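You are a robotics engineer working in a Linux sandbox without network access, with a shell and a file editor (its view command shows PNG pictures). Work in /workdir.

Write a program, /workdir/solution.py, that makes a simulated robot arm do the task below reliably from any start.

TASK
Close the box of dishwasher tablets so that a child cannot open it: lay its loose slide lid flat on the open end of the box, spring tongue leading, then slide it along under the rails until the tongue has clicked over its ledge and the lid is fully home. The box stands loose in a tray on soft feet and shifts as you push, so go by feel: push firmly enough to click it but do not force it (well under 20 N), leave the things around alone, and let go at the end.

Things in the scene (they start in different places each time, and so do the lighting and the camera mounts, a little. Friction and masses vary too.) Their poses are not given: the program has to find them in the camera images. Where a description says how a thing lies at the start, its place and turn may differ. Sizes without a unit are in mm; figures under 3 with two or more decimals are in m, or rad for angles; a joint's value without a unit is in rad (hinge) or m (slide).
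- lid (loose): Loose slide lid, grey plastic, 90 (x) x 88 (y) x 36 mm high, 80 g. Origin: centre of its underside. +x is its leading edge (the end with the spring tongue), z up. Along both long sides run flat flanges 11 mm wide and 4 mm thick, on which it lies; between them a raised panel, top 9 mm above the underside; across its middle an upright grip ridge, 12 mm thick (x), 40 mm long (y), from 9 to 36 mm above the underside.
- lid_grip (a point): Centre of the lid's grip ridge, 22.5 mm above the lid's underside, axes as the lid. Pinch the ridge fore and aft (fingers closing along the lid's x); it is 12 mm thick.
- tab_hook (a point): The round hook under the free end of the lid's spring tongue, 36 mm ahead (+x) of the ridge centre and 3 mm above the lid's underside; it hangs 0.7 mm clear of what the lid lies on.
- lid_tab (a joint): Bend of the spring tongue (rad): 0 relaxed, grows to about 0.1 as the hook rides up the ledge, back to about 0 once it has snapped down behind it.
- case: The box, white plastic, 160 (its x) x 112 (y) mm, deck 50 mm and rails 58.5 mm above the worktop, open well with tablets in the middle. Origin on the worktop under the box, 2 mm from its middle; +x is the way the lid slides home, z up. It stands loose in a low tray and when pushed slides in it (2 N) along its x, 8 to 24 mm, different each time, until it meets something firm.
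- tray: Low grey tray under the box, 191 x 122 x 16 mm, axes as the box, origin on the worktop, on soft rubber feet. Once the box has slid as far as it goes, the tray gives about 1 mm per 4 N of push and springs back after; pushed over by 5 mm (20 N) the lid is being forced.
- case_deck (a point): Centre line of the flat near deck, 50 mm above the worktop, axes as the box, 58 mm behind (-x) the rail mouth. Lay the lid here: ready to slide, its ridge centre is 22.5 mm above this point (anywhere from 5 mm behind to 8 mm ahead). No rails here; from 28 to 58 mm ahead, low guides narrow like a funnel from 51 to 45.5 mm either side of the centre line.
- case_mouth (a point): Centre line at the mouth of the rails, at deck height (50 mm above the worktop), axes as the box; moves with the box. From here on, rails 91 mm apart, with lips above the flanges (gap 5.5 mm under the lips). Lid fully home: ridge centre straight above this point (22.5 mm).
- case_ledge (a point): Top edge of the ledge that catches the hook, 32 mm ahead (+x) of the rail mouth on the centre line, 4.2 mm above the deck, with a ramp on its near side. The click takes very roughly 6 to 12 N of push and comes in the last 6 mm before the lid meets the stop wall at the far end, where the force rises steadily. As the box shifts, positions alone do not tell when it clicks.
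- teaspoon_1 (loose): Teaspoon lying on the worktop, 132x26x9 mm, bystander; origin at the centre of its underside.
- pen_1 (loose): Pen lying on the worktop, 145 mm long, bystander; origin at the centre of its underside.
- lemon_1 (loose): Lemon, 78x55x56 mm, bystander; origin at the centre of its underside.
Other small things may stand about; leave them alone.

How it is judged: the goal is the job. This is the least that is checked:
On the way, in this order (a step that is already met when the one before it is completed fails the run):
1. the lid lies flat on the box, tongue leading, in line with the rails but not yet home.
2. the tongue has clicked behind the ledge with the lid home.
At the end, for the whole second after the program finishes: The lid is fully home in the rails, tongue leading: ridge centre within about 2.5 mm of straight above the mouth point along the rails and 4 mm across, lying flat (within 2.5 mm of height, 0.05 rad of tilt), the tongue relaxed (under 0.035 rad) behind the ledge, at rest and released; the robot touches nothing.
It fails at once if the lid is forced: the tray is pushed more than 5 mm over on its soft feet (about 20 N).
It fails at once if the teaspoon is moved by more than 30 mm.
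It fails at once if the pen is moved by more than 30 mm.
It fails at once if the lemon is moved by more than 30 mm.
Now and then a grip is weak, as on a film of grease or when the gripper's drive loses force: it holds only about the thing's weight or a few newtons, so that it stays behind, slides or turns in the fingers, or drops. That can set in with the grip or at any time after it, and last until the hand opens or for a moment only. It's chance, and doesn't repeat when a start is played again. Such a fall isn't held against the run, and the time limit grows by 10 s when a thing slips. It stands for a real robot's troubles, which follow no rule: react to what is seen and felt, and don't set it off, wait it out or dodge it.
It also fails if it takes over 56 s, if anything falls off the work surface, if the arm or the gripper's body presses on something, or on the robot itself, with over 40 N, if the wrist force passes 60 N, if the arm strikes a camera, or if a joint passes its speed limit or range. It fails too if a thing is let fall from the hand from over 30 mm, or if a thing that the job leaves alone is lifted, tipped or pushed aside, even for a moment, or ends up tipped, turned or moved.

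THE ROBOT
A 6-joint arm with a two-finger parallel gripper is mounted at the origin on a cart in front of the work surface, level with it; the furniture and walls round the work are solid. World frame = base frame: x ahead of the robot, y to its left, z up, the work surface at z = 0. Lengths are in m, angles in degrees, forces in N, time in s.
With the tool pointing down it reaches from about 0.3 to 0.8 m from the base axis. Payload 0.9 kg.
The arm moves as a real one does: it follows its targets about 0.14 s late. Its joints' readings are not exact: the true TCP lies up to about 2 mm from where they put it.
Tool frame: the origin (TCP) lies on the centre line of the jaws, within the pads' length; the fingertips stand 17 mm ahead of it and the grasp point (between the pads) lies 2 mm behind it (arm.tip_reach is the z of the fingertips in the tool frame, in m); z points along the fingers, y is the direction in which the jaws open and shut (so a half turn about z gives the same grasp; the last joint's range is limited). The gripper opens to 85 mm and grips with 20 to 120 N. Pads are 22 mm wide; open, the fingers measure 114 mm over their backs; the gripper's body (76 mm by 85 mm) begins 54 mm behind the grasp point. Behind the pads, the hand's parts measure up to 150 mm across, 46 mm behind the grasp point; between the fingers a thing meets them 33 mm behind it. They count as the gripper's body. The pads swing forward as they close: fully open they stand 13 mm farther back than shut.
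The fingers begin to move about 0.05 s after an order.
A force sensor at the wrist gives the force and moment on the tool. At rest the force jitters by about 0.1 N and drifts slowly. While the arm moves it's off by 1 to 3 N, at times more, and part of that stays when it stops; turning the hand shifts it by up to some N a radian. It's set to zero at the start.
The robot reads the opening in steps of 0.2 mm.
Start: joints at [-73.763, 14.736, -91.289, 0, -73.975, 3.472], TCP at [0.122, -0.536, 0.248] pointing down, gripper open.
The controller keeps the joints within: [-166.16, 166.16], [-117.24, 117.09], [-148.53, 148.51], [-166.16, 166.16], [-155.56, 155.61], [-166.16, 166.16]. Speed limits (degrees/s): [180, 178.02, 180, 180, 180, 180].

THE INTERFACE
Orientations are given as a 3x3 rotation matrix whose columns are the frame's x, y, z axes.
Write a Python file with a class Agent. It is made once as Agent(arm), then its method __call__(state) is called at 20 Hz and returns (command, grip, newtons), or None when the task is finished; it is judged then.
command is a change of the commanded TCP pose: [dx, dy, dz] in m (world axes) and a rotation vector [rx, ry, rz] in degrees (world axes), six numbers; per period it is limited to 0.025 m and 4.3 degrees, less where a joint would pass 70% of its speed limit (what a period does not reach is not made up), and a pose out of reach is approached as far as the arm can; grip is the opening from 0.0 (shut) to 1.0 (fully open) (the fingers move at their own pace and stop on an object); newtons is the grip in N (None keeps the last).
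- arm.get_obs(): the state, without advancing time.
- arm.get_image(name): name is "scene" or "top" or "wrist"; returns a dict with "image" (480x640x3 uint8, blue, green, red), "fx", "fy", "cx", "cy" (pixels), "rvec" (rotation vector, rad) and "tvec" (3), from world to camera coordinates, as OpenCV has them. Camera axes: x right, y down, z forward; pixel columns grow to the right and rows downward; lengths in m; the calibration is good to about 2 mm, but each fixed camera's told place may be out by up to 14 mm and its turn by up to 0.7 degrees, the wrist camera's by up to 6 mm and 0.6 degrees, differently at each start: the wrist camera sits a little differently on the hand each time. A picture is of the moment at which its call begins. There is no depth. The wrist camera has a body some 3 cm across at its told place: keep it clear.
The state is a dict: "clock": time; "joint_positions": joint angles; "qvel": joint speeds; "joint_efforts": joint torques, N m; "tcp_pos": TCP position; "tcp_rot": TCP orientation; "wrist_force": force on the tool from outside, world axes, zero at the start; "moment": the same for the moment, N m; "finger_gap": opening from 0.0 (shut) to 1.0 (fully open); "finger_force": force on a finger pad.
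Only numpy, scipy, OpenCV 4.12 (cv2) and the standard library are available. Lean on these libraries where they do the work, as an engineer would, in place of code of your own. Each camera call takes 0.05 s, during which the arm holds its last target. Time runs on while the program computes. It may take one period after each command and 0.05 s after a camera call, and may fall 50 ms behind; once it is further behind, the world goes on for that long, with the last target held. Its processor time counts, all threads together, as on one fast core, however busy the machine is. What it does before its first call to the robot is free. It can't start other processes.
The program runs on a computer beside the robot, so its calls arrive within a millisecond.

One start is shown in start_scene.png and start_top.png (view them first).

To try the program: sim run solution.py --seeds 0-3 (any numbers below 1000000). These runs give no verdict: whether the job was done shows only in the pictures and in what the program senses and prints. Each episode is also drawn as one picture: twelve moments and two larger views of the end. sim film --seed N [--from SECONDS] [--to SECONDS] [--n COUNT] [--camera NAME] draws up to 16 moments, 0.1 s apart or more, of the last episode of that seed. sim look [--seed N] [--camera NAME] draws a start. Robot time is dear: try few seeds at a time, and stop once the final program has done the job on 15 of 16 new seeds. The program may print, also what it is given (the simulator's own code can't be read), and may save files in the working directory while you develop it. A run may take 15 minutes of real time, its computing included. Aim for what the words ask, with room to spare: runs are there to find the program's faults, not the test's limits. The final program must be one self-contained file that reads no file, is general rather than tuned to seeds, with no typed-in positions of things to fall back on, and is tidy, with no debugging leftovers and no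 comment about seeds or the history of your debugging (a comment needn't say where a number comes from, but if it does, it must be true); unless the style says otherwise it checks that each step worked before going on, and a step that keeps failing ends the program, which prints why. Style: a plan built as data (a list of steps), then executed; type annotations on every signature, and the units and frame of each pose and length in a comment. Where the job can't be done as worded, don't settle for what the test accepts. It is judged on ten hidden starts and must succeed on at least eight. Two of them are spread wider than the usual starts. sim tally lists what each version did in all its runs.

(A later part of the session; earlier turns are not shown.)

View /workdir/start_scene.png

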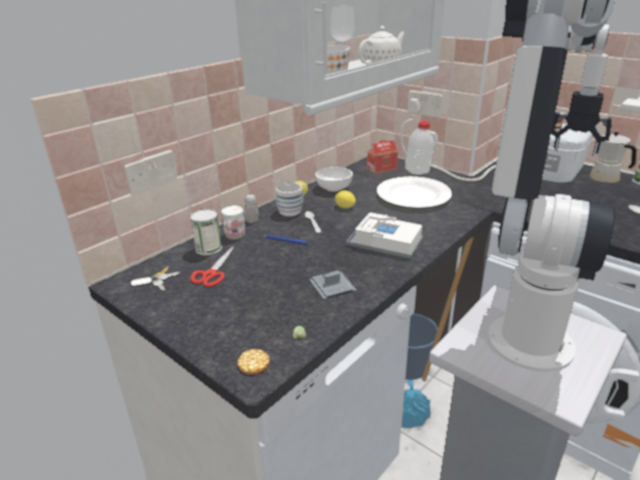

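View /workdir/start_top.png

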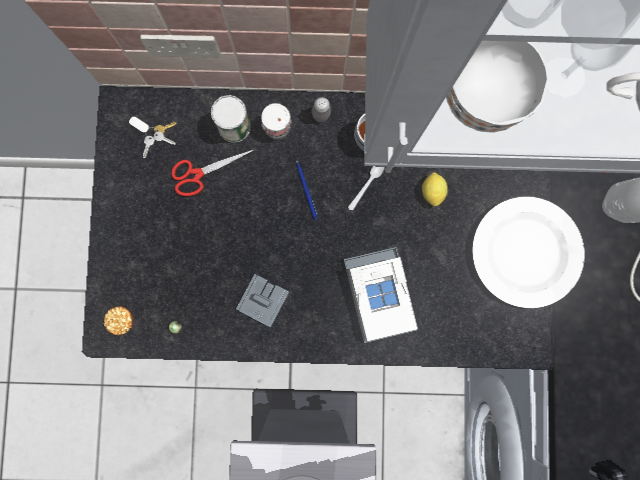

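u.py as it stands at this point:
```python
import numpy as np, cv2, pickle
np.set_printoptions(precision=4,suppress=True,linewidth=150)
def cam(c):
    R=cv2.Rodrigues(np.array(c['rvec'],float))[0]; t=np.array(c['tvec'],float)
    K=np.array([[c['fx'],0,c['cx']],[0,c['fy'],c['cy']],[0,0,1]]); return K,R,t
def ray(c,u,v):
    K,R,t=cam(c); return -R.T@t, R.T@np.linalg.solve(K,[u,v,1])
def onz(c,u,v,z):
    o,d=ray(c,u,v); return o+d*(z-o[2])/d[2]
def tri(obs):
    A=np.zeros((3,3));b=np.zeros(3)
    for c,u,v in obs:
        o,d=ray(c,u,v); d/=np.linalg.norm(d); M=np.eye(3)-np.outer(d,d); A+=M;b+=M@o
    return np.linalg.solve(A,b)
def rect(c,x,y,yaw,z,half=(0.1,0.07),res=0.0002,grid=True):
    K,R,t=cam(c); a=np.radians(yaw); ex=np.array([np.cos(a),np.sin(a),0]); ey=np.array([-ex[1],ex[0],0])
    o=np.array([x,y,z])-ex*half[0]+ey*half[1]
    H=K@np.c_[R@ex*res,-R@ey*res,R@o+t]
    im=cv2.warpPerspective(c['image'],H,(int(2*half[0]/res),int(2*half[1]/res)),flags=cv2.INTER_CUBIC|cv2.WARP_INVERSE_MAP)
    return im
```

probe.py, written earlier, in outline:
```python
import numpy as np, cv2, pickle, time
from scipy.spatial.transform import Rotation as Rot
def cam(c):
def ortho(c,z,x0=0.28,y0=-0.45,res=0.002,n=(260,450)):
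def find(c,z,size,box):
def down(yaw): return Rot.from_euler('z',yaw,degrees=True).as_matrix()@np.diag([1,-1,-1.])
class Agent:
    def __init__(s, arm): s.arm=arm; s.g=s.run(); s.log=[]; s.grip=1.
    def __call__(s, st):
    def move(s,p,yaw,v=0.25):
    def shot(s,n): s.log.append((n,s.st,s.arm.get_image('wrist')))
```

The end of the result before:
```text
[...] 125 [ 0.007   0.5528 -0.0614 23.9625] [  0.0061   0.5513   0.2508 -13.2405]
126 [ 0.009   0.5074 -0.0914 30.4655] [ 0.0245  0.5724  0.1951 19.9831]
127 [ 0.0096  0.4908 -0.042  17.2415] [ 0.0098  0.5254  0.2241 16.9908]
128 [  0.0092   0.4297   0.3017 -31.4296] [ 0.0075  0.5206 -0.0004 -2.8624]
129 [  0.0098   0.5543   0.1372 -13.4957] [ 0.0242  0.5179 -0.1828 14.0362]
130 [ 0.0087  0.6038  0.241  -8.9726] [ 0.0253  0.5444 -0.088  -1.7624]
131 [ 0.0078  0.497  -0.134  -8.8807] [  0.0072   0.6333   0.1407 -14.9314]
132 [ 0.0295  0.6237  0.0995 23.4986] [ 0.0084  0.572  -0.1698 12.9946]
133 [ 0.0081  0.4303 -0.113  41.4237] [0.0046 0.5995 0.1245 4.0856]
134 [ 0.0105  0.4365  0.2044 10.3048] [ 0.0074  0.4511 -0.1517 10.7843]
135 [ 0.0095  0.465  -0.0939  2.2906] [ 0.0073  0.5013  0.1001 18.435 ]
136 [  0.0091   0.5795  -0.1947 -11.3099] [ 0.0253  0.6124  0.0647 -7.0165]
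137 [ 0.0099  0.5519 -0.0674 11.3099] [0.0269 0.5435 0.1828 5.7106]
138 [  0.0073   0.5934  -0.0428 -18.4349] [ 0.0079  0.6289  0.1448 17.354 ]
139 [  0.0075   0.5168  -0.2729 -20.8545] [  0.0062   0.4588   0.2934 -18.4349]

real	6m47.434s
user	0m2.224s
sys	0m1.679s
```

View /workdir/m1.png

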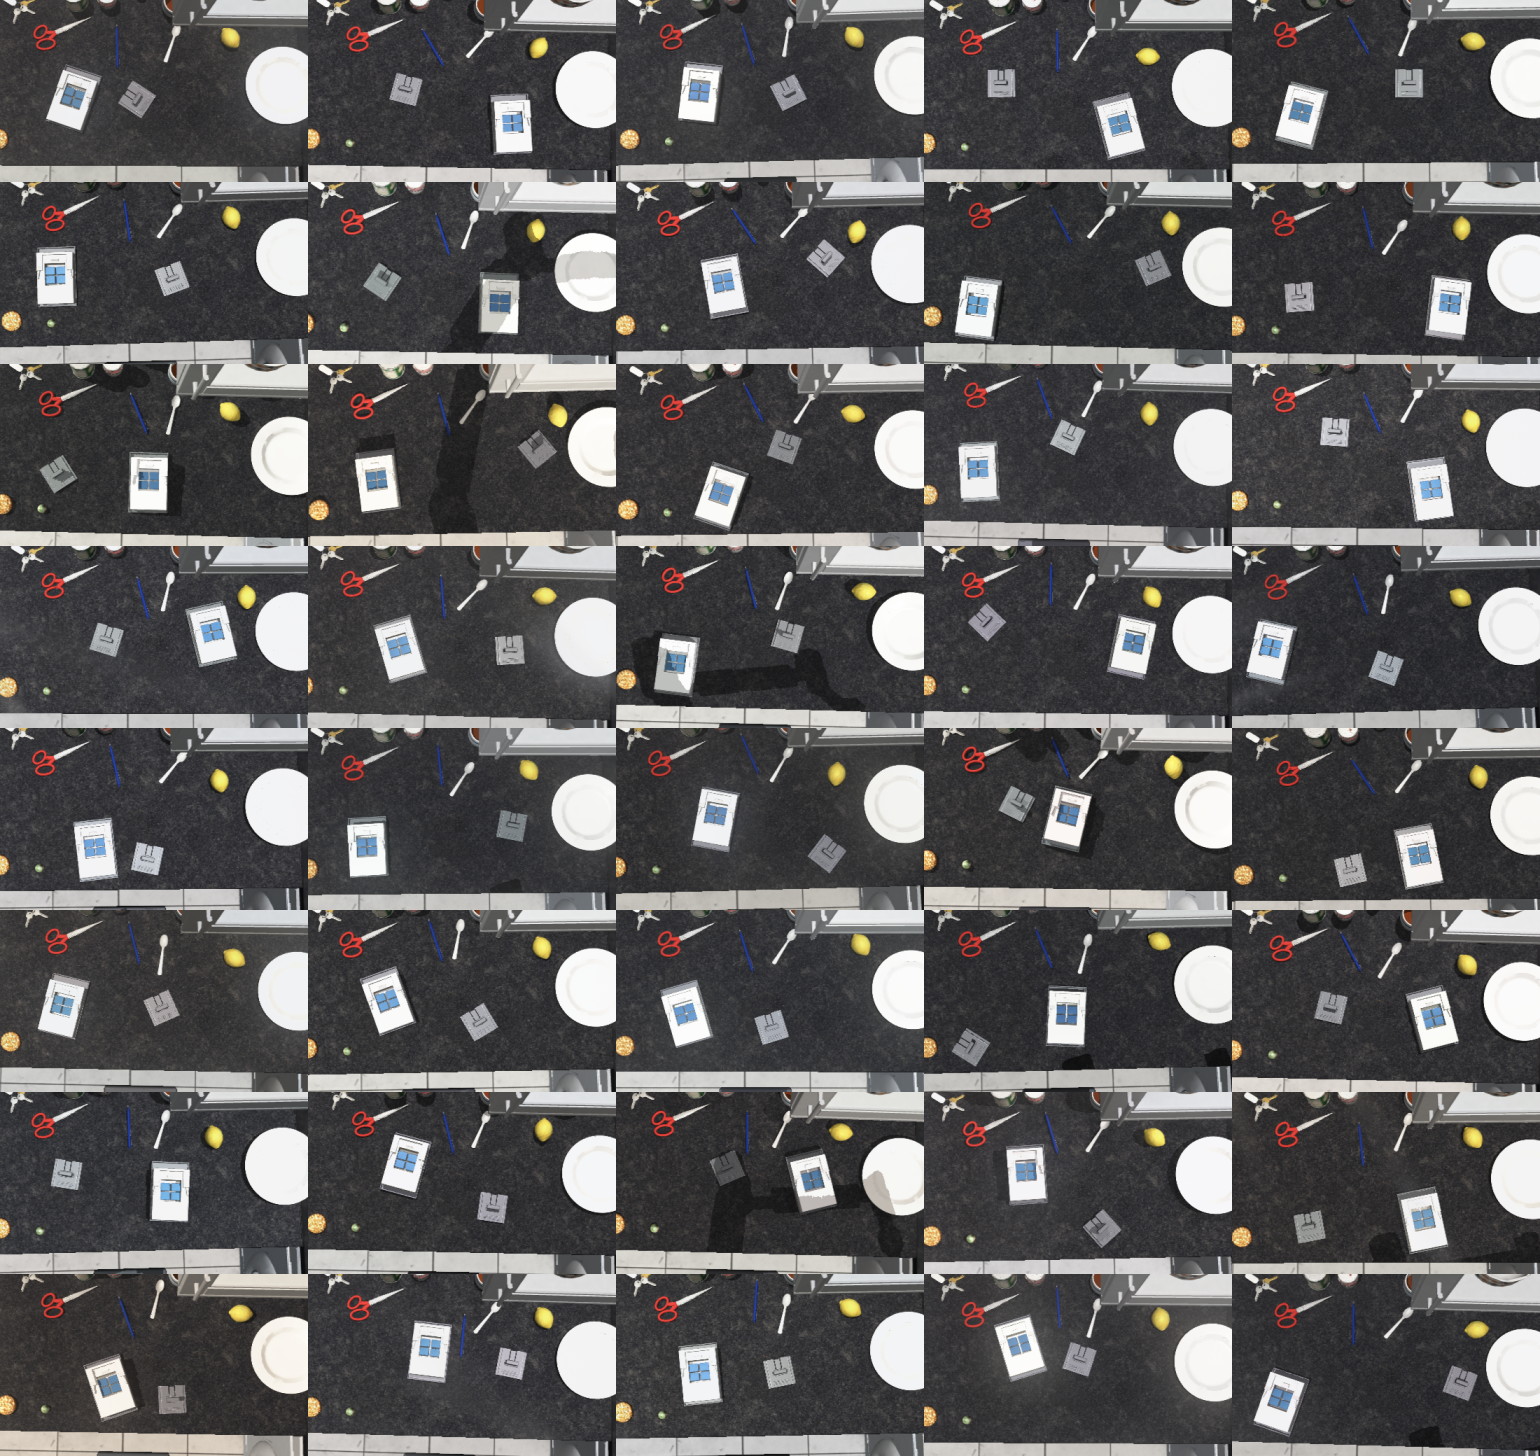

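```bash
cd /workdir; cat > solution.py <<'E'
"""Close the box of dishwasher tablets: lay the slide lid on its deck and push it home by feel.

Conventions: lengths in m, angles in rad, forces in N and times in s unless a comment says
otherwise. A pose is six numbers in the world frame, [x, y, z, tilt_x, tilt_y, yaw]: a turn by yaw
about the vertical, then a tilt given as a rotation vector about the world's x and y axes.
"""
from __future__ import annotations

from dataclasses import dataclass
from typing import Any, Callable, Generator, Iterable, Optional

import cv2
import numpy as np
from scipy.optimize import least_squares
from scipy.spatial.transform import Rotation

Array = np.ndarray
Command = tuple[Array, float, float]  # TCP change (m and degrees, world), opening 0..1, grip (N)
Motion = Generator[Command, None, None]

# Box frame: origin on the worktop under the middle of the box, +x the way the lid slides. In m.
BOX_HALF_LENGTH, BOX_HALF_WIDTH = 0.080, 0.056
DECK_Z, RAIL_Z = 0.050, 0.0585
MOUTH_X = 0.028                # rail mouth, where the ridge stands when the lid is home
LAY_X = MOUTH_X - 0.058        # where the ridge stands when the lid is laid down
TABLETS_X = 0.013              # middle of the tablets
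BOX_PLAY = 0.024               # the farthest the box slides in its tray

# Lid frame: origin at the centre of the underside, +x towards the tongue. In m.
LID_HALF_LENGTH, LID_HALF_WIDTH = 0.045, 0.044
FLANGE_Z, PANEL_Z = 0.004, 0.009
SLOT_Y = (0.008, 0.0104)       # the two sides of the slot on either side of the tongue
RIDGE_THICKNESS = 0.012
FINGERTIP_Z = 0.014            # height of the fingertips when they pinch the ridge

# Robot.
PERIOD = 0.05                  # s
FULL_GAP = 0.085               # m between the pads, fully open
CLEAR_GAP = 0.036              # m between the pads when they pass over the ridge
GRIP_FORCE = 50.0              # N
MIN_RADIUS = 0.32              # m, least distance of the TCP from the base axis
TRAVEL_SPEED = 0.25            # m/s, mean over a move
TURN_SPEED = np.radians(52)    # rad/s, mean over a move
CARRY_Z = 0.085                # m above the worktop, underside of the carried lid
TIME_LIMIT = 56.0              # s

# Pushing, along the box's x.
PUSH_LIMIT = 14.5              # N, never push harder
SEAT_FORCE = 7.0               # N against the stop wall once the tongue has clicked
CLICK_PEAK, CLICK_DROP = 4.0, 2.0  # N, a click is a fall by CLICK_DROP from at least CLICK_PEAK

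PIECE = 0.012                  # m, length of one piece of a model's outline
MAX_TRIES = 3                  # failures of one step that end the program


class StepFailed(Exception):
    """A step's check found that it did not work."""


# ---------------------------------------------------------------------------------------------
# Geometry

def wrap(angle: float) -> float:
    """The same angle (rad) within +-pi."""
    return (angle + np.pi) % (2 * np.pi) - np.pi


def flat_pose(x: float, y: float, z: float, yaw: float) -> Array:
    """A level pose (m and rad, world)."""
    return np.array([x, y, z, 0.0, 0.0, yaw])


def axes(pose: Array) -> Array:
    """The pose's x, y and z axes as columns, in the world frame."""
    tilt = cv2.Rodrigues(np.array([pose[3], pose[4], 0.0]))[0]
    return tilt @ cv2.Rodrigues(np.array([0.0, 0.0, pose[5]]))[0]


def shifted(pose: Array, x: float = 0.0, y: float = 0.0, z: float = 0.0) -> Array:
    """The pose moved along its own axes (m)."""
    return np.r_[pose[:3] + axes(pose) @ [x, y, z], pose[3:]]


def tool_axes(hand: Array) -> Array:
    """TCP orientation in the world for a hand pose: a level hand points straight down."""
    return axes(hand) @ np.diag([1.0, -1.0, -1.0])


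def bearing(pose: Array) -> float:
    """Direction (rad, world) of the pose from the robot's base."""
    return float(np.arctan2(pose[1], pose[0]))


def last_joint(hand: Array) -> float:
    """Angle (rad) of the arm's last joint at a hand pose that is about level."""
    return wrap(bearing(hand) - hand[5])


# ---------------------------------------------------------------------------------------------
# Vision

@dataclass(frozen=True)
class Outline:
    """Straight pieces of edge, each PIECE long and parallel to the x or y axis of their thing."""
    centres: Array  # (n, 3), m, thing's frame
    normals: Array  # (n, 3), unit vectors away from the material, thing's frame

    def __add__(self, other: Outline) -> Outline:
        return Outline(np.vstack([self.centres, other.centres]),
                       np.vstack([self.normals, other.normals]))


def end_edge(x: float, ys: Iterable[float], z: float) -> Outline:
    """Pieces across the thing at its end x (m, thing's frame)."""
    centres = np.array([[x, y, z] for y in ys])
    return Outline(centres, np.tile([np.sign(x), 0.0, 0.0], (len(centres), 1)))


def side_edges(xs: Iterable[float], y: float, z: float, facing: float = 1.0) -> Outline:
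    """Pieces along the thing at +-y (m, thing's frame), facing outward (1) or inward (-1)."""
    centres = np.array([[x, side * y, z] for x in xs for side in (1, -1)])
    return Outline(centres, np.outer(facing * np.sign(centres[:, 1]), [0.0, 1.0, 0.0]))


BOX_OUTLINE = (end_edge(-BOX_HALF_LENGTH, np.linspace(-0.048, 0.048, 9), DECK_Z)
               + end_edge(BOX_HALF_LENGTH, np.linspace(-0.048, 0.048, 9), RAIL_Z)
               + side_edges(np.linspace(-0.072, -0.012, 6), BOX_HALF_WIDTH, DECK_Z)
               + side_edges(np.linspace(0.042, 0.072, 4), BOX_HALF_WIDTH, RAIL_Z))
LID_OUTLINE = (end_edge(-LID_HALF_LENGTH, np.linspace(-0.026, 0.026, 6), PANEL_Z)
               + end_edge(LID_HALF_LENGTH, (-0.026, -0.018, 0.018, 0.026), PANEL_Z)
               + side_edges(np.linspace(-0.037, 0.037, 7), LID_HALF_WIDTH, FLANGE_Z))
TONGUE_SLOTS = (side_edges((0.017, 0.026, 0.035), SLOT_Y[0], PANEL_Z)
                + side_edges((0.017, 0.026, 0.035), SLOT_Y[1], PANEL_Z, facing=-1.0))


class View:
    """One picture with its camera. A mount is the wrist camera's error: a shift (m) and a
    rotation vector (rad), both in the camera's frame."""

    def __init__(self, shot: dict[str, Any]) -> None:
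        self.colour = shot["image"]
        self.grey = cv2.cvtColor(self.colour, cv2.COLOR_BGR2GRAY).astype(np.float32)
        self.matrix = np.array([[shot["fx"], 0, shot["cx"]], [0, shot["fy"], shot["cy"]], [0, 0, 1]])
        self.rotation = cv2.Rodrigues(np.asarray(shot["rvec"], float))[0]  # world to camera
        self.translation = np.asarray(shot["tvec"], float).ravel()         # m, world to camera

    def projection(self, pose: Array, mount: Array) -> Array:
        """3x4 matrix from points (m) in the frame of a pose to pixels."""
        rigid = np.c_[self.rotation @ axes(pose), self.rotation @ pose[:3] + self.translation]
        rigid = cv2.Rodrigues(mount[3:])[0] @ rigid
        rigid[:, 3] += mount[:3]
        return self.matrix @ rigid

    def plan(self, image: Array, pose: Array, mount: Array, half: int, cell: float) -> Array:
        """The image mapped on to the pose's xy plane: 2 half + 1 cells (of cell m) square, centred
        on the pose, with columns along its x and rows along its y."""
        grid = np.array([[cell, 0, -half * cell], [0, cell, -half * cell], [0, 0, 0], [0, 0, 1]])
        return cv2.warpPerspective(image, self.projection(pose, mount) @ grid, (2 * half + 1,) * 2,
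                                   flags=cv2.INTER_LINEAR | cv2.WARP_INVERSE_MAP,
                                   borderMode=cv2.BORDER_REPLICATE)


def match_outline(view: View, mount: Array, outline: Outline, guesses: Iterable[Array],
                  reach: float, cell: float, on_dark: bool = True,
                  allowed: Optional[Callable[[Array, Array], Array]] = None) -> tuple[float, Array]:
    """Slide the outline up to reach (m) from each guessed pose, in steps of cell (m); return the
    best score (0..1) and pose. Edges are ratios of brightness, which shadows leave alone. on_dark:
    the thing is brighter than its ground. allowed: a mask for world x and y (m)."""
    log_image = np.log(view.grey + 8)
    steps = int(reach / cell)
    margin = int(np.abs(outline.centres[:, :2]).max() / cell) + 2
    length = int(PIECE / cell) | 1
    height = float(outline.centres[:, 2].mean())
    offsets = np.arange(-steps, steps + 1, dtype=np.float32) * cell
    corners = margin + np.rint(outline.centres[:, :2] / cell).astype(int)
    best = (-1.0, np.zeros(6))
    for guess in guesses:
        plan = view.plan(log_image, shifted(guess, z=height), mount, steps + margin, cell)
        falls = [np.clip(-3 * cv2.Sobel(cv2.blur(plan, size), -1, dx, 1 - dx, ksize=1), -1, 1)
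                 for dx, size in ((1, (1, length)), (0, (length, 1)))]
        score = np.zeros((len(offsets),) * 2, np.float32)
        for (column, row), normal in zip(corners, outline.normals):
            fall = falls[int(normal[1] != 0)][row:row + len(offsets), column:column + len(offsets)]
            score += fall * float(normal.sum()) if on_dark else np.abs(fall)
        if allowed is not None:
            turn = axes(guess).astype(np.float32)
            score *= allowed(*(np.float32(guess[i]) + turn[i, 0] * offsets + turn[i, 1] * offsets[:, None]
                               for i in (0, 1)))
        _, peak, _, (column, row) = cv2.minMaxLoc(score)
        if peak / len(corners) > best[0]:
            best = (peak / len(corners), shifted(guess, offsets[column], offsets[row]))
    return best


def turned(pose: Array, degrees: Iterable[float]) -> list[Array]:
    """The pose turned about its own z axis by each of the angles."""
    return [pose + [0, 0, 0, 0, 0, np.radians(angle)] for angle in degrees]


def in_reach(x: Array, y: Array) -> Array:
    """Mask of the world places (m) in front of the robot that the hand can work at."""
    return (x > 0.3) & (x * x + y * y < 0.8 ** 2)


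@dataclass(frozen=True)
class Sighting:
    """The pieces of an outline that were found in one view."""
    view: View
    outline: Outline
    pixels: Array  # (n, 3), homogeneous, one on each piece

    def errors(self, pose: Array, mount: Array) -> Array:
        """How far (m, along the normals) the edges seen lie from those of the thing at pose."""
        projection = self.view.projection(pose, mount)
        inverse = np.linalg.inv(projection[:, :3])
        eye, rays = -inverse @ projection[:, 3], self.pixels @ inverse.T
        points = eye + rays * ((self.outline.centres[:, 2] - eye[2]) / rays[:, 2])[:, None]
        return np.sum((points - self.outline.centres) * self.outline.normals, axis=1)


def sight_edges(view: View, mount: Array, outline: Outline, pose: Array, reach: float,
                on_dark: bool = True) -> Sighting:
    """Find the sharpest edge within reach (m) of each piece of the outline at pose."""
    spacing = 0.0002  # m between samples across an edge
    across = np.arange(-reach - 0.001, reach + 0.001, spacing)
    along = np.linspace(-PIECE / 2, PIECE / 2, 15)
    tangents = np.cross(outline.normals, [0.0, 0.0, 1.0])
    points = (outline.centres[:, None, None] + outline.normals[:, None, None] * across[:, None]
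              + tangents[:, None, None] * along[:, None, None])
    projection = view.projection(pose, mount)
    pixels = points @ projection[:, :3].T + projection[:, 3]
    maps = (pixels[..., :2] / pixels[..., 2:]).astype(np.float32).reshape(-1, len(across), 2)
    samples = cv2.remap(view.grey, maps, None, cv2.INTER_LINEAR, borderValue=np.nan)
    samples = samples.reshape(points.shape[:3])
    # The fall in brightness over 1.2 mm, as a share of the brighter side; the median along the
    # piece rejects speckle and the ragged edges of shadows.
    inner, outer = samples[..., :-6], samples[..., 6:]
    bright = np.maximum(inner, outer).mean(axis=1) + 8
    falls = np.nan_to_num(np.median(inner - outer, axis=1))
    falls = falls if on_dark else np.abs(falls)
    contrast = np.nan_to_num(falls / bright)
    places = across[3:-3]
    found, offsets = [], []
    for index, peak in enumerate(np.argmax(contrast * (1 - 0.4 * (places / reach) ** 2), axis=1)):
        if contrast[index, peak] > 0.08:
            window = slice(max(peak - 4, 0), peak + 5)
            weights = np.maximum(falls[index, window] - 0.5 * falls[index, peak], 0)
            found.append(index)
            offsets.append(np.average(places[window], weights=weights))
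    seen = Outline(outline.centres[found], outline.normals[found])
    edge_points = seen.centres + seen.normals * np.array(offsets)[:, None]
    return Sighting(view, seen, edge_points @ projection[:, :3].T + projection[:, 3])


EDGE_NOISE = 0.0003                                        # m
MOUNT_SPREAD = np.r_[[0.004] * 3, [np.radians(0.4)] * 3]   # m and rad, camera frame
RESTING = np.array([0.02, 0.02, 0.0003, 0.001, 0.001, 0.3])  # m and rad: level, height known
ANY_WAY = np.array([0.02, 0.02, 0.01, 0.1, 0.1, 0.3])        # m and rad: may be tilted


def fit_outline(views: list[View], mount: Array, outline: Outline, guess: Array, spread: Array,
                on_dark: bool = True, calibrate: bool = False) -> tuple[float, Array, Array]:
    """Refine a pose that is known to within spread, and with calibrate the camera's mount too.
    Returns the share of the outline that fits, the pose and the mount."""
    sightings: list[Sighting] = []

    def unpack(values: Array) -> tuple[Array, Array]:
        return guess + values[:6] * spread, values[6:] * MOUNT_SPREAD if calibrate else mount

    def residuals(values: Array) -> Array:
        errors = np.concatenate([s.errors(*unpack(values)) for s in sightings]) / EDGE_NOISE
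        return np.r_[np.sign(errors) * np.sqrt(np.log1p(errors ** 2)), values]  # Cauchy loss

    values = np.r_[np.zeros(6), mount / MOUNT_SPREAD] if calibrate else np.zeros(6)
    for reach in (0.003, 0.0015):  # m
        pose, mount = unpack(values)
        sightings = [sight_edges(view, mount, outline, pose, reach, on_dark) for view in views]
        values = least_squares(residuals, values, method="lm", ftol=1e-4, max_nfev=300).x
    pose, mount = unpack(values)
    fitting = sum(np.count_nonzero(np.abs(s.errors(pose, mount)) < 0.0007) for s in sightings)
    return fitting / (len(views) * len(outline.centres)), pose, mount


def calibrate_on_box(views: list[View], guess: Array) -> tuple[float, Array, Array]:
    """Fit the box's pose and the wrist camera's mount to views with the hand turned different
    ways. Returns the share of the outline that fits, the pose and the mount."""
    told = np.zeros(6)
    sightings, poses = [], []
    for view in views:
        _, pose = match_outline(view, told, BOX_OUTLINE, turned(guess, np.arange(-6, 7, 1.5)), 0.04, 0.0015)
        _, pose, _ = fit_outline([view], told, BOX_OUTLINE, pose, RESTING + [0, 0, 0.005, 0.01, 0.01, 0])
        sightings.append(sight_edges(view, told, BOX_OUTLINE, pose, 0.0015))
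        poses.append(pose)
    x, y, _, _, _, yaw = np.mean(poses, axis=0)

    def residuals(values: Array) -> Array:
        pose, mount = flat_pose(values[0], values[1], 0.0, values[2]), values[3:]
        errors = np.concatenate([s.errors(pose, mount) for s in sightings])
        return np.r_[errors / EDGE_NOISE, mount / MOUNT_SPREAD]

    values = least_squares(residuals, np.r_[x, y, yaw, told], loss="soft_l1", x_scale="jac", ftol=1e-4).x
    pose = flat_pose(values[0], values[1], 0.0, values[2])
    return fit_outline(views, values[3:], BOX_OUTLINE, pose, RESTING, calibrate=True)


def survey_box(view: View) -> Array:
    """Rough pose of the box in a view from above. The blue tablets show where to look, and which
    end is which, as they lie ahead of the middle."""
    told, cell, half = np.zeros(6), 0.002, 400  # m per cell, cells either side of the base axis
    blue, _, red = cv2.split(view.plan(view.colour, flat_pose(0, 0, DECK_Z, 0), told, half, cell).astype(np.float32))
    places = np.arange(-half, half + 1) * cell
    tablets = ((blue > 1.4 * red + 8) & in_reach(places, places[:, None])).astype(np.float32)
    _, density, _, (column, row) = cv2.minMaxLoc(cv2.GaussianBlur(tablets, (0, 0), 0.018 / cell))
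    if density < 0.3:
        raise StepFailed("no box of tablets in sight")
    middle = flat_pose(places[column], places[row], 0, 0)
    guesses = [shifted(pose, -TABLETS_X) for pose in turned(middle, range(-180, 180, 3))]
    score, pose = match_outline(view, told, BOX_OUTLINE, guesses, 0.010, cell)
    if score < 0.4:
        raise StepFailed("no outline of a box round the tablets")
    return pose


def survey_lid(view: View) -> Array:
    """Rough pose of the lid on the worktop in a view from above, its yaw only up to quarter turns."""
    guesses = turned(flat_pose(0.5, 0, 0, 0), range(-45, 45, 5))
    score, pose = match_outline(view, np.zeros(6), LID_OUTLINE, guesses, 0.5, 0.002, allowed=in_reach)
    if score < 0.6:
        raise StepFailed("no lid in sight on the worktop")
    return pose


def face_tongue(view: View, mount: Array, pose: Array) -> tuple[float, Array]:
    """Of the lid's pose and its quarter turns, the one with the slots ahead, and by how much its
    score (0..1) leads."""
    options = turned(pose, (0, 90, 180, -90))
    scores = [match_outline(view, mount, TONGUE_SLOTS, [option], 0.002, 0.0006)[0] for option in options]
    order = np.argsort(scores)
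    return scores[order[-1]] - scores[order[-2]], options[order[-1]]
E
cat > t1.py <<'E'
from u import *
from solution import *
import time
st,d=pickle.load(open('d/probe.pkl','rb'))
import probe,glob
for f in [f'pics/look_{i}.png' for i in range(1,9)]+sorted(glob.glob('looks/*')):
  c=dict(d['top']); c['image']=cv2.imread(f); v=View(c)
  t=time.process_time(); b=survey_box(v); t1=time.process_time(); l=survey_lid(v); t2=time.process_time()
  L=probe.find(c,0.006,(.09,.088),0); B=probe.find(c,0.05,(.16,.112),1)
  sb=match_outline(v,np.zeros(6),BOX_OUTLINE,[b],0.002,.002)[0]; sl=match_outline(v,np.zeros(6),LID_OUTLINE,[l],0.002,.002)[0]
  s2=match_outline(v,np.zeros(6),LID_OUTLINE,turned(flat_pose(0.5, 0, 0, 0), range(-45, 45, 5)),0.5,.002,allowed=lambda x,y:in_reach(x,y)&(np.hypot(x-l[0],y-l[1])>.03))[0]
  print(f,np.round([(b[0]-B[1])*1e3,(b[1]-B[2])*1e3,np.degrees(b[5])-B[3],(l[0]-L[1])*1e3,(l[1]-L[2])*1e3,np.degrees(l[5])-L[3]],1),np.round([sb,sl,s2,t1-t,t2-t1],2))
L=pickle.load(open('d/p_5148.pkl','rb'))
V=[View(l[2]) for l in L]
b=survey_box(V[0]); l=survey_lid(V[0])
for idx in ([4,6],[5,6],[4,5,6]):
  t=time.process_time(); q,p,m=calibrate_on_box([V[i] for i in idx],b); print(q,p,m*1e3,time.process_time()-t)
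  for i in (1,2,3):
    t=time.process_time()
    s,g=match_outline(V[i],m,LID_OUTLINE,turned(l,range(-9,10,3)),.04,.0015); k,g=face_tongue(V[i],m,g)
    print('   ',s,k,*fit_outline([V[i]],m,LID_OUTLINE,g,RESTING)[:2],fit_outline([V[i]],m,LID_OUTLINE,g,ANY_WAY)[1],time.process_time()-t)
E
OMP_NUM_THREADS=1 python3 t1.py
```

```text
pics/look_1.png [-0.6  0.7 -1.3 -0.5 -1.8 -0.5] [0.98 1.   0.64 0.39 0.36]
pics/look_2.png [-1.9  0.8  0.1 -0.  -1.   0. ] [1.   1.   0.69 0.36 0.41]
pics/look_3.png [-5.3 -0.5 -1.  -0.2  0.8 -1.8] [0.99 1.   0.61 0.17 0.3 ]
pics/look_4.png [ -4.9  -1.7  -0.7  -0.4  -0.5 -88.7] [0.95 1.   0.65 0.19 0.32]
pics/look_5.png [-1.4  1.1 -0.5  0.2 -1.2 -1.8] [0.98 1.   0.58 0.18 0.3 ]
pics/look_6.png [ 7.8 -2.2  0.2 -0.6  0.2  2.5] [1.   1.   0.62 0.18 0.32]
pics/look_7.png [-5.8 -0.2  1.1  0.1 -0.6 -1.9] [0.88 1.   0.6  0.21 0.34]
pics/look_8.png [ 0.2  0.4  1.8  0.1  0.7 -2.2] [0.92 0.96 0.72 0.17 0.37]
looks/100.png [-1.8 -1.8  0.4 -0.2  0.4 -1.3] [1.   0.99 0.66 0.23 0.35]
looks/101.png [-9.  -0.7 -1.5 -1.7 -0.5 -0.1] [0.93 1.   0.59 0.2  0.37]
looks/102.png [-5.7  1.6  0.7  0.  -1.  -1.6] [0.97 1.   0.63 0.23 0.34]
looks/103.png [-0.4  0.9  1.3 -1.   0.   0. ] [0.99 1.   0.6  0.18 0.31]
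looks/104.png [-0.2 -0.8 -1.   1.  -0.   0. ] [1.   1.   0.55 0.16 0.28]
looks/105.png [-4.  -1.5  0.9 -0.2 -1.1 -0.1] [0.88 1.   0.7  0.18 0.3 ]
looks/106.png [-0.1 -0.1 -0.6  0.2  1.8 -1.3] [1.   0.99 0.57 0.18 0.29]
looks/107.png [-0.4  0.4 -1.4 -0.4 -0.2  2. ] [0.99 0.98 0.63 0.17 0.31]
looks/108.png [-3.3 -0.9  1.1 -0.5 -0.6  1.5] [0.96 0.99 0.63 0.14 0.3 ]
looks/109.png [ 5.9 -0.3 -0.9  0.9 -0.5  0.8] [1.   1.   0.56 0.17 0.34]
looks/110.png [-1.8  1.2 -1.6 -0.   0.5  2.1] [0.97 1.   0.57 0.18 0.33]
looks/111.png [-0.5 -0.5  0.7  0.2  0.7  1.3] [0.99 0.99 0.56 0.17 0.29]
looks/112.png [ 0.4 -0.9  0.4  0.1 -1.9  0.2] [1.   1.   0.64 0.19 0.39]
looks/113.png [-9.7 -2.2 -0.8 -0.2 -0.3  0.6] [0.83 1.   0.58 0.25 0.42]
looks/114.png [-8.5 -2.2 -2.1 -0.3 -2.  -0.6] [0.96 1.   0.58 0.17 0.41]
looks/115.png [-0.4  0.8 -0.5 -0.3 -1.2 -2.8] [0.99 1.   0.57 0.19 0.36]
looks/116.png [ 0.2  0.4  1.   0.7 -0.5  2.5] [0.95 1.   0.62 0.15 0.28]
looks/117.png [-0.9  2.1  0.8 -0.9 -0.8  1.3] [0.91 1.   0.63 0.16 0.29]
looks/118.png [ 0.  -0.   1.1 -0.6 -0.4 -1.4] [1.   1.   0.56 0.16 0.34]
looks/119.png [ 4.8 -2.2  1.  -0.4 -0.6  0.3] [1.   1.   0.59 0.28 0.34]
looks/120.png [-12.   -1.3   0.1  -0.5   0.4  -3.1] [0.89 1.   0.55 0.17 0.31]
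looks/121.png [-3.3  0.1 -1.3  0.1 -0.2  1.3] [1.   1.   0.64 0.19 0.35]
looks/122.png [ 0.4 -1.2  1.3  0.1  1.2 -1.3] [0.99 0.97 0.59 0.16 0.32]
looks/123.png [ 0.4  0.3 -1.  -0.1 -1.2  1.6] [1.   1.   0.65 0.16 0.35]
looks/124.png [-6.6 -1.7 -1.6  0.   0.7 -2.5] [0.96 1.   0.58 0.16 0.34]
looks/125.png [-2.  -0.5  1.2  0.2  0.   1. ] [0.96 1.   0.6  0.17 0.36]
looks/126.png [-4.9 -1.7  1.  -0.  -1.4 -0.5] [0.95 1.   0.73 0.22 0.36]
looks/127.png [-0.  -0.2  1.  -0.3  0.2 -2.2] [0.97 1.   0.53 0.19 0.28]
looks/128.png [-1.6 -1.  -0.1 -0.3  0.1  1.4] [1.   1.   0.62 0.15 0.32]
looks/129.png [-6.6 -1.6  1.  -1.1 -0.3 -1.5] [1.   0.98 0.65 0.15 0.33]
looks/130.png [-9.4  0.4 -1.2 -0.6 -1.3 -1. ] [0.94 1.   0.67 0.17 0.32]
looks/131.png [-0.1 -0.9 -0.1 -0.6 -1.5 -1.1] [1.   1.   0.69 0.16 0.31]
looks/132.png [-0.4  0.  -1.   0.2 -1.2 -3.5] [1.   1.   0.56 0.19 0.31]
looks/133.png [-0.5  1.  -1.1  0.2 -0.1 -1.4] [0.99 1.   0.56 0.15 0.31]
looks/134.png [-0.3  1.4  1.2 -0.9 -0.5 -0.3] [0.97 1.   0.65 0.16 0.28]
looks/135.png [-1.1  0.9 -0.4 -1.  -0.1 -2.3] [1.   1.   0.64 0.18 0.34]
looks/136.png [ 6.7  0.   1.  -0.1 -0.1  1.3] [1.   1.   0.63 0.15 0.31]
looks/137.png [-0.5  0.3  0.3  0.7 -0.5 -1.3] [0.91 1.   0.66 0.16 0.31]
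looks/138.png [-0.9 -1.5  0.6 -0.3  0.4 -1.6] [1.   1.   0.56 0.15 0.34]
looks/139.png [ 1.3 -0.7  0.4 -1.5 -0.9  0.9] [1.   1.   0.63 0.21 0.35]
0.9078947368421053 [ 0.563   0.1812  0.     -0.0001 -0.0004 -0.3418] [ 3.2943  4.5282 -0.2001  1.2902 -7.9013 -3.4894] 0.29127542900000236
    1.0 0.8919499715169271 1.0 [ 0.509  -0.2305  0.0003  0.0003 -0.0001 -0.1606] [ 0.5089 -0.2306  0.0005  0.0115 -0.0031 -0.1601] 0.06848340999999891
    0.9028141498565674 0.8619430462519327 1.0 [ 0.5088 -0.2307  0.0005  0.0004 -0.0001 -0.1599] [ 0.5088 -0.2308  0.0008  0.0128  0.0073 -0.1585] 0.0829142609999991
    1.0 0.9831838607788086 1.0 [ 0.5091 -0.2302  0.0003  0.0001  0.0002 -0.1604] [ 0.5093 -0.2302  0.0005  0.0012  0.011  -0.1597] 0.08025361600000025
0.8552631578947368 [ 0.563   0.1812  0.      0.0001 -0.0007 -0.3417] [ 3.1713  4.2496 -0.2359  0.2618 -7.3853 -3.3018] 0.2677877519999967
    1.0 0.8963924249013265 1.0 [ 0.509  -0.2305  0.0003  0.0002 -0.0001 -0.1604] [ 0.509  -0.2306  0.0004  0.0106 -0.0034 -0.1601] 0.06214080600000216
    0.9078152974446615 0.8504587411880493 1.0 [ 0.5088 -0.2306  0.0005  0.0004 -0.     -0.1601] [ 0.5088 -0.2307  0.0007  0.0117  0.0069 -0.1585] 0.10108056500000373
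    0.9989097118377686 0.9835656881332397 1.0 [ 0.509  -0.2302  0.0003  0.0001  0.0002 -0.1603] [ 0.5092 -0.2302  0.0005  0.0017  0.0099 -0.1597] 0.11599553399999962
0.8859649122807017 [ 0.563   0.1812  0.     -0.0001 -0.0009 -0.342 ] [ 3.5062  4.1665 -0.1644 -0.0329 -8.816  -3.9303] 0.7049230599999987
    1.0 0.8930373986562093 1.0 [ 0.5089 -0.2305  0.0003  0.0002 -0.     -0.1607] [ 0.5089 -0.2306  0.0005  0.0104 -0.0017 -0.1602] 0.11075869900000157
    0.917031447092692 0.8469935258229574 1.0 [ 0.5089 -0.2306  0.0005  0.0004 -0.     -0.1602] [ 0.5088 -0.2307  0.0008  0.0117  0.0085 -0.1587] 0.11769902599999682
    1.0 0.9834840297698975 1.0 [ 0.509  -0.2302  0.0003  0.0001  0.0002 -0.1606] [ 0.5092 -0.2302  0.0005 -0.0002  0.0099 -0.1599] 0.10616076400000196
```

```bash
cd /workdir; python3 - <<'E'
s=open('solution.py').read()
old=s[s.index("    middle = flat_pose(places[column]"):s.index("def survey_lid")]
new='''    middle = flat_pose(places[column], places[row], 0, 0)
    score, pose = match_outline(view, told, BOX_OUTLINE, turned(middle, range(-90, 90, 3)), 0.03, cell)
    if score < 0.6:
        raise StepFailed("no outline of a box round the tablets")
    return pose if place_in(pose, middle)[0] > 0 else turned(pose, [180])[0]


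'''
s=s.replace(old,new).replace("TABLETS_X = 0.013              # middle of the tablets\n","")
s=s.replace('''def tool_axes(''','''def place_in(frame: Array, pose: Array) -> Array:
    """Position (m) of a pose in the frame of another."""
    return axes(frame).T @ (pose[:3] - frame[:3])


def tool_axes(''').replace("if score < 0.6:\n        raise StepFailed(\"no lid","if score < 0.75:\n        raise StepFailed(\"no lid")
s+='''

# ---------------------------------------------------------------------------------------------
# Motion

class Hand:
    """Moves the gripper. Its pose is the TCP's, with the yaw of the tool's x axis."""

    def __init__(self, arm: Any) -> None:
        self.arm = arm
        self.state: dict[str, Any] = arm.get_obs()
        self.target = self.pose()  # the commanded pose
        self.gap = FULL_GAP        # m, the commanded opening

    def pose(self) -> Array:
        """The measured pose."""
        tool = np.asarray(self.state["tcp_rot"])
        swing = np.cross([0.0, 0.0, -1.0], tool[:, 2])
        tilt = swing / np.sinc(np.arccos(min(-tool[2, 2], 1.0)) / np.pi)
        level = cv2.Rodrigues(-tilt)[0] @ tool
        return np.r_[self.state["tcp_pos"], tilt[:2], np.arctan2(level[1, 0], level[0, 0])]

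    def measured_gap(self) -> float:
        """Opening between the pads (m)."""
        return self.state["finger_gap"] * FULL_GAP

    def pinches_ridge(self) -> bool:
        """Whether the pads stand as far apart as the ridge is thick."""
        return abs(self.measured_gap() - RIDGE_THICKNESS) < 0.003

    def command(self, pose: Array) -> Command:
        """The command that takes the target to pose in one period."""
        turn = Rotation.from_matrix(tool_axes(pose) @ tool_axes(self.target).T).as_rotvec(degrees=True)
        change = np.r_[pose[:3] - self.target[:3], turn]
        self.target = pose
        return change, self.gap / FULL_GAP, GRIP_FORCE

    def wait(self, seconds: float) -> Motion:
        """Hold the target."""
        for _ in range(round(seconds / PERIOD)):
            yield self.command(self.target)

    def glide(self, goal: Array, speed: float = TRAVEL_SPEED) -> Motion:
        """Move smoothly to a pose at a mean speed (m/s), turning within the last joint's range."""
        start = self.target
        joint_turn = last_joint(goal) - last_joint(start)
        change = goal - start
        change[5] = bearing(goal) - bearing(start) - joint_turn
        seconds = max(np.linalg.norm(change[:3]) / speed, np.linalg.norm(change[3:]) / TURN_SPEED,
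                      abs(joint_turn) / (1.4 * TURN_SPEED), 0.3)
        for share in np.linspace(0, 1, int(seconds / PERIOD) + 2)[1:]:
            pose = start + change * share ** 2 * (3 - 2 * share)
            pose[:2] *= max(1.0, MIN_RADIUS / np.hypot(pose[0], pose[1]))
            yield self.command(pose)

    def trim(self) -> Motion:
        """Come to rest in free space and take out what is left between pose and target."""
        yield from self.wait(0.4)
        goal, self.target = self.target, self.pose()
        yield from self.glide(goal)

    def force_at_rest(self) -> Generator[Command, None, Array]:
        """The wrist force (N, world) after the arm has settled."""
        yield from self.wait(0.2)
        readings = []
        for _ in range(4):
            yield self.command(self.target)
            readings.append(self.state["wrist_force"])
        return np.mean(readings, axis=0)

    def lower(self, distance: float, speed: float, limit: float) -> Generator[Command, None, bool]:
        """Move along the fingers by distance (m) at speed (m/s); stop, and return True, on meeting
        a force of limit (N)."""
        rest = yield from self.force_at_rest()
        start, up = self.target, axes(self.target)[:, 2]
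        for depth in np.linspace(0, distance, int(distance / speed / PERIOD) + 2)[1:]:
            yield self.command(shifted(start, z=-depth))
            if (self.state["wrist_force"] - rest) @ up > limit:
                yield self.command(shifted(start, z=place_in(start, self.pose())[2]))
                return True
        return False

    def set_gap(self, gap: float) -> Motion:
        """Open or close to gap (m) and wait for the fingers to stop."""
        self.gap = gap
        yield from self.wait(0.15)
        for _ in range(30):
            before = self.measured_gap()
            yield from self.wait(0.1)
            if abs(self.measured_gap() - before) < 0.0003:
                return

    def look(self) -> Generator[Command, None, View]:
        """A wrist picture, taken at rest."""
        yield from self.wait(0.45)
        return View(self.arm.get_image("wrist"))


# ---------------------------------------------------------------------------------------------
# The job

class Job:
    """The steps, and what they know about the scene."""

    def __init__(self, arm: Any) -> None:
        self.arm = arm
        self.hand = Hand(arm)
        self.box = np.zeros(6)       # pose of the box frame
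        self.lid = np.zeros(6)       # pose of the lid frame, as last seen or felt
        self.mount = np.zeros(6)     # error of the wrist camera's mount, see View
        self.camera = np.zeros(3)    # m, place of the wrist camera in the hand's frame
        self.jaw_turn = np.pi / 2    # rad, the hand's yaw less the lid's when it grips
        self.grip_z = FINGERTIP_Z + arm.tip_reach  # m, TCP above the lid's underside when it grips

    # Poses and conditions

    def grip_pose(self, lid: Array) -> Array:
        """Hand pose that pinches the ridge of a lid at this pose."""
        return shifted(lid, z=self.grip_z) + [0, 0, 0, 0, 0, self.jaw_turn]

    def view_pose(self, spot: Array, yaw: float, height: float, beyond: float) -> Array:
        """Hand pose with this yaw that puts the camera height (m) above a spot and beyond (m) past
        it along the hand's x. From there the top edges of a thing hide its walls."""
        return shifted(flat_pose(*spot[:3], yaw), *([beyond, 0, height] - self.camera))

    def lid_on_box(self) -> bool:
        """Whether the lid was last known to be up on the box."""
        return self.lid[2] > DECK_Z - 0.01

    def lid_in_line(self) -> bool:
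        """Whether the lid lies flat on the box, tongue leading, where the guides will take it."""
        x, y, z = place_in(self.box, self.lid)
        return bool(x > LAY_X - 0.008 and abs(y) < 0.004 and abs(z - DECK_Z) < 0.003
                    and np.hypot(self.lid[3], self.lid[4]) < 0.06
                    and abs(wrap(self.lid[5] - self.box[5])) < 0.08)

    def holding(self, motion: Motion) -> Motion:
        """Run a motion, but stop if the lid leaves the fingers."""
        for command in motion:
            yield command
            if self.hand.measured_gap() < RIDGE_THICKNESS / 2:
                raise StepFailed("the lid slipped out of the fingers")

    # Steps

    def survey(self) -> Motion:
        """Find the box and the lid roughly, from above."""
        wrist = View(self.arm.get_image("wrist"))
        self.camera = place_in(self.hand.pose(), -wrist.rotation.T @ wrist.translation)
        view = View(self.arm.get_image("top"))
        self.box, self.lid = survey_box(view), survey_lid(view)
        yield from self.hand.wait(PERIOD)

    def measure_box(self) -> Motion:
        """Look at the box with the hand turned two ways, which also shows where the camera sits."""
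        views = []
        for turn in np.radians([-50, 50]):
            spot = shifted(self.box, z=DECK_Z)
            yield from self.hand.glide(self.view_pose(spot, bearing(spot) + turn, 0.24, 0.04))
            views.append((yield from self.hand.look()))
        share, box, mount = calibrate_on_box(views, self.box)
        if share < 0.5:
            raise StepFailed("the box's outline does not fit the wrist pictures")
        self.box, self.mount = flat_pose(box[0], box[1], 0.0, box[5]), mount

    def measure_lid(self) -> Motion:
        """Look at the lid on the worktop."""
        self.hand.gap = CLEAR_GAP
        yield from self.hand.glide(self.view_pose(self.lid, bearing(self.lid), 0.25, 0.03))
        view = yield from self.hand.look()
        _, lid = match_outline(view, self.mount, LID_OUTLINE, turned(self.lid, range(-9, 10, 3)), 0.04, 0.0015)
        lead, lid = face_tongue(view, self.mount, lid)
        share, lid, _ = fit_outline([view], self.mount, LID_OUTLINE, lid, RESTING)
        if lead < 0.2 or share < 0.6:
            raise StepFailed("the lid's outline does not fit the wrist picture")
        self.lid = flat_pose(lid[0], lid[1], 0.0, lid[5])

    def grip(self) -> Motion:
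        """Pinch the ridge, with the hand the way round that suits the last joint."""
        self.hand.gap = CLEAR_GAP
        goal = self.grip_pose(self.lid)
        yield from self.hand.glide(shifted(goal, z=0.032))
        yield from self.hand.trim()
        if (yield from self.hand.lower(0.032, 0.04, 8.0)):
            raise StepFailed("the fingers met something on the way down to the ridge")
        yield from self.hand.set_gap(0.0)
        if not self.hand.pinches_ridge():
            raise StepFailed("the fingers did not close on the ridge")

    def pick(self) -> Motion:
        """Grip the lid and lift it."""
        self.jaw_turn = min((np.pi / 2, -np.pi / 2), key=lambda turn: max(
            abs(last_joint(pose) - turn) if False else abs(wrap(last_joint(pose) - turn)) for pose in (self.lid, self.box)))
        yield from self.grip()
        yield from self.holding(self.hand.glide(self.grip_pose(flat_pose(*self.lid[:2], CARRY_Z, self.lid[5])), 0.12))

    def lay(self) -> Motion:
        """Carry the lid over the deck and lower it until it touches."""
        laid = shifted(self.box, LAY_X, 0, DECK_Z)
        yield from self.holding(self.hand.glide(self.grip_pose(shifted(laid, z=CARRY_Z - DECK_Z)), 0.2))
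        yield from self.holding(self.hand.trim())
        self.lid = laid
        if not (yield from self.hand.lower(CARRY_Z - DECK_Z - 0.005, 0.03, 5.0)):
            if not (yield from self.hand.lower(0.009, 0.006, 2.0)):
                raise StepFailed("the lid did not touch the deck")

    def inspect(self) -> Motion:
        """Let go, and measure the box and the lid on it."""
        yield from self.hand.set_gap(CLEAR_GAP)
        yield from self.hand.glide(shifted(self.hand.target, z=0.035), 0.1)
        yield from self.hand.glide(self.view_pose(shifted(self.box, z=DECK_Z), self.hand.target[5], 0.22, 0.025))
        view = yield from self.hand.look()
        _, box = match_outline(view, self.mount, BOX_OUTLINE, turned(self.box, np.arange(-4.5, 5, 1.5)), 0.03, 0.0015)
        share, box, _ = fit_outline([view], self.mount, BOX_OUTLINE, box, RESTING)
        self.box = flat_pose(box[0], box[1], 0.0, box[5])
        score, lid = match_outline(view, self.mount, LID_OUTLINE + TONGUE_SLOTS, turned(self.lid, range(-6, 7, 2)), 0.02, 0.001, False)
        share2, self.lid, _ = fit_outline([view], self.mount, LID_OUTLINE, lid, RESTING, False)
        print(share, score, share2, place_in(self.box, self.lid), self.lid[5] - self.box[5])

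    def push(self) -> Motion:
        """Slide the lid along until it has clicked and meets the stop wall."""
        hand = self.hand
        rest = yield from hand.force_at_rest()
        ahead = axes(self.box)[:, 0]
        travel = 0.0
        to_go = MOUTH_X - place_in(self.box, self.lid)[0]
        while travel < to_go + BOX_PLAY + 0.012:
            push = -(hand.state["wrist_force"] - rest) @ ahead
            if push > 14:
                break
            speed = 0.03 if travel < to_go - 0.018 and push < 4 else 0.007 if push < 3.5 else 0.0025
            travel += speed * PERIOD
            yield hand.command(hand.target + np.r_[ahead * speed * PERIOD, 0, 0, 0])
        yield from hand.glide(hand.target - np.r_[ahead * 0.004, 0, 0, 0])
        self.lid = shifted(hand.pose(), z=-self.grip_z) - [0, 0, 0, 0, 0, self.jaw_turn]


@dataclass(frozen=True)
class Step:
    name: str
    action: Callable[[Job], Motion]


PLAN = [Step("survey", Job.survey), Step("measure box", Job.measure_box), Step("measure lid", Job.measure_lid),
        Step("pick", Job.pick), Step("lay", Job.lay), Step("inspect", Job.inspect), Step("grip", Job.grip),
        Step("push", Job.push), Step("inspect", Job.inspect)]


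class Agent:
    def __init__(self, arm: Any) -> None:
        self.job = Job(arm)
        self.commands = self.execute()

    def execute(self) -> Motion:
        for step in PLAN:
            print(round(self.job.hand.state["clock"], 2), step.name)
            try:
                yield from step.action(self.job)
            except StepFailed as e:
                print(e)
                return

    def __call__(self, state: dict[str, Any]) -> Optional[Command]:
        self.job.hand.state = state
        return next(self.commands, None)
'''
open('solution.py','w').write(s)
E
cat > harness.txt <<'E'

import pickle as _p, traceback as _tb
_A=Agent
class _Arm:
    def __init__(s,arm,log): s.a=arm; s.log=log; s.tip_reach=arm.tip_reach
    def get_obs(s): return s.a.get_obs()
    def get_image(s,n):
        c=s.a.get_image(n); s.log.append((n,s.a.get_obs(),c)); return c
class Agent(_A):
    def __init__(s,arm):
        s.shots=[]; s.rows=[]; super().__init__(_Arm(arm,s.shots))
    def __call__(s,st):
        try: c=super().__call__(st)
        except Exception: print(_tb.format_exc()); c=None
        j=s.job; names=[]; g=s.commands
        while g is not None and hasattr(g,'gi_code'): names.append(g.gi_code.co_name); g=g.gi_yieldfrom
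        s.rows.append((st,j.hand.target.copy(),j.box.copy(),j.lid.copy(),names))
        if c is None:
            n='d/r_%05d.pkl'%(int(s.shots[0][2]['fx']*1000)%100000); print(n,'mount',j.mount.round(4),'box',j.box.round(3))
            _p.dump((s.shots,s.rows,j.mount),open(n,'wb'))
        return c
E
cat > go.sh <<'E'
cat solution.py harness.txt $2 > dev.py; sim run dev.py --seeds $1
E
sh go.sh 0
```

```text
seed 0: ran (45.95 s, 0.45 s of it while the program computed)
  peaks (forces smoothed over 0.04 s; joint_speed as a share of its limit): {'wrist_N': 28.65, 'joint_speed': 0.43}
  printed:
    0.0 survey
    0.42 measure box
    6.87 measure lid
    9.28 pick
    14.43 lay
    20.18 inspect
    1.0 0.8130213419596354 0.8333333333333334 [-0.03161554  0.00067845  0.05030249] 0.002432778517188927
    21.68 grip
    24.33 push
    43.03 inspect
    1.0 0.6952252388000488 0.75 [0.01322979 0.00151281 0.05055612] -0.0014559389721751637
    d/r_04623.pkl mount [ 0.0019  0.0049  0.0002  0.0034 -0.0028 -0.0011] box [ 0.572  0.178  0.     0.     0.    -0.342]
seed 0 drawn, picture: /workdir/pics/film_3_0.png
1 run
```

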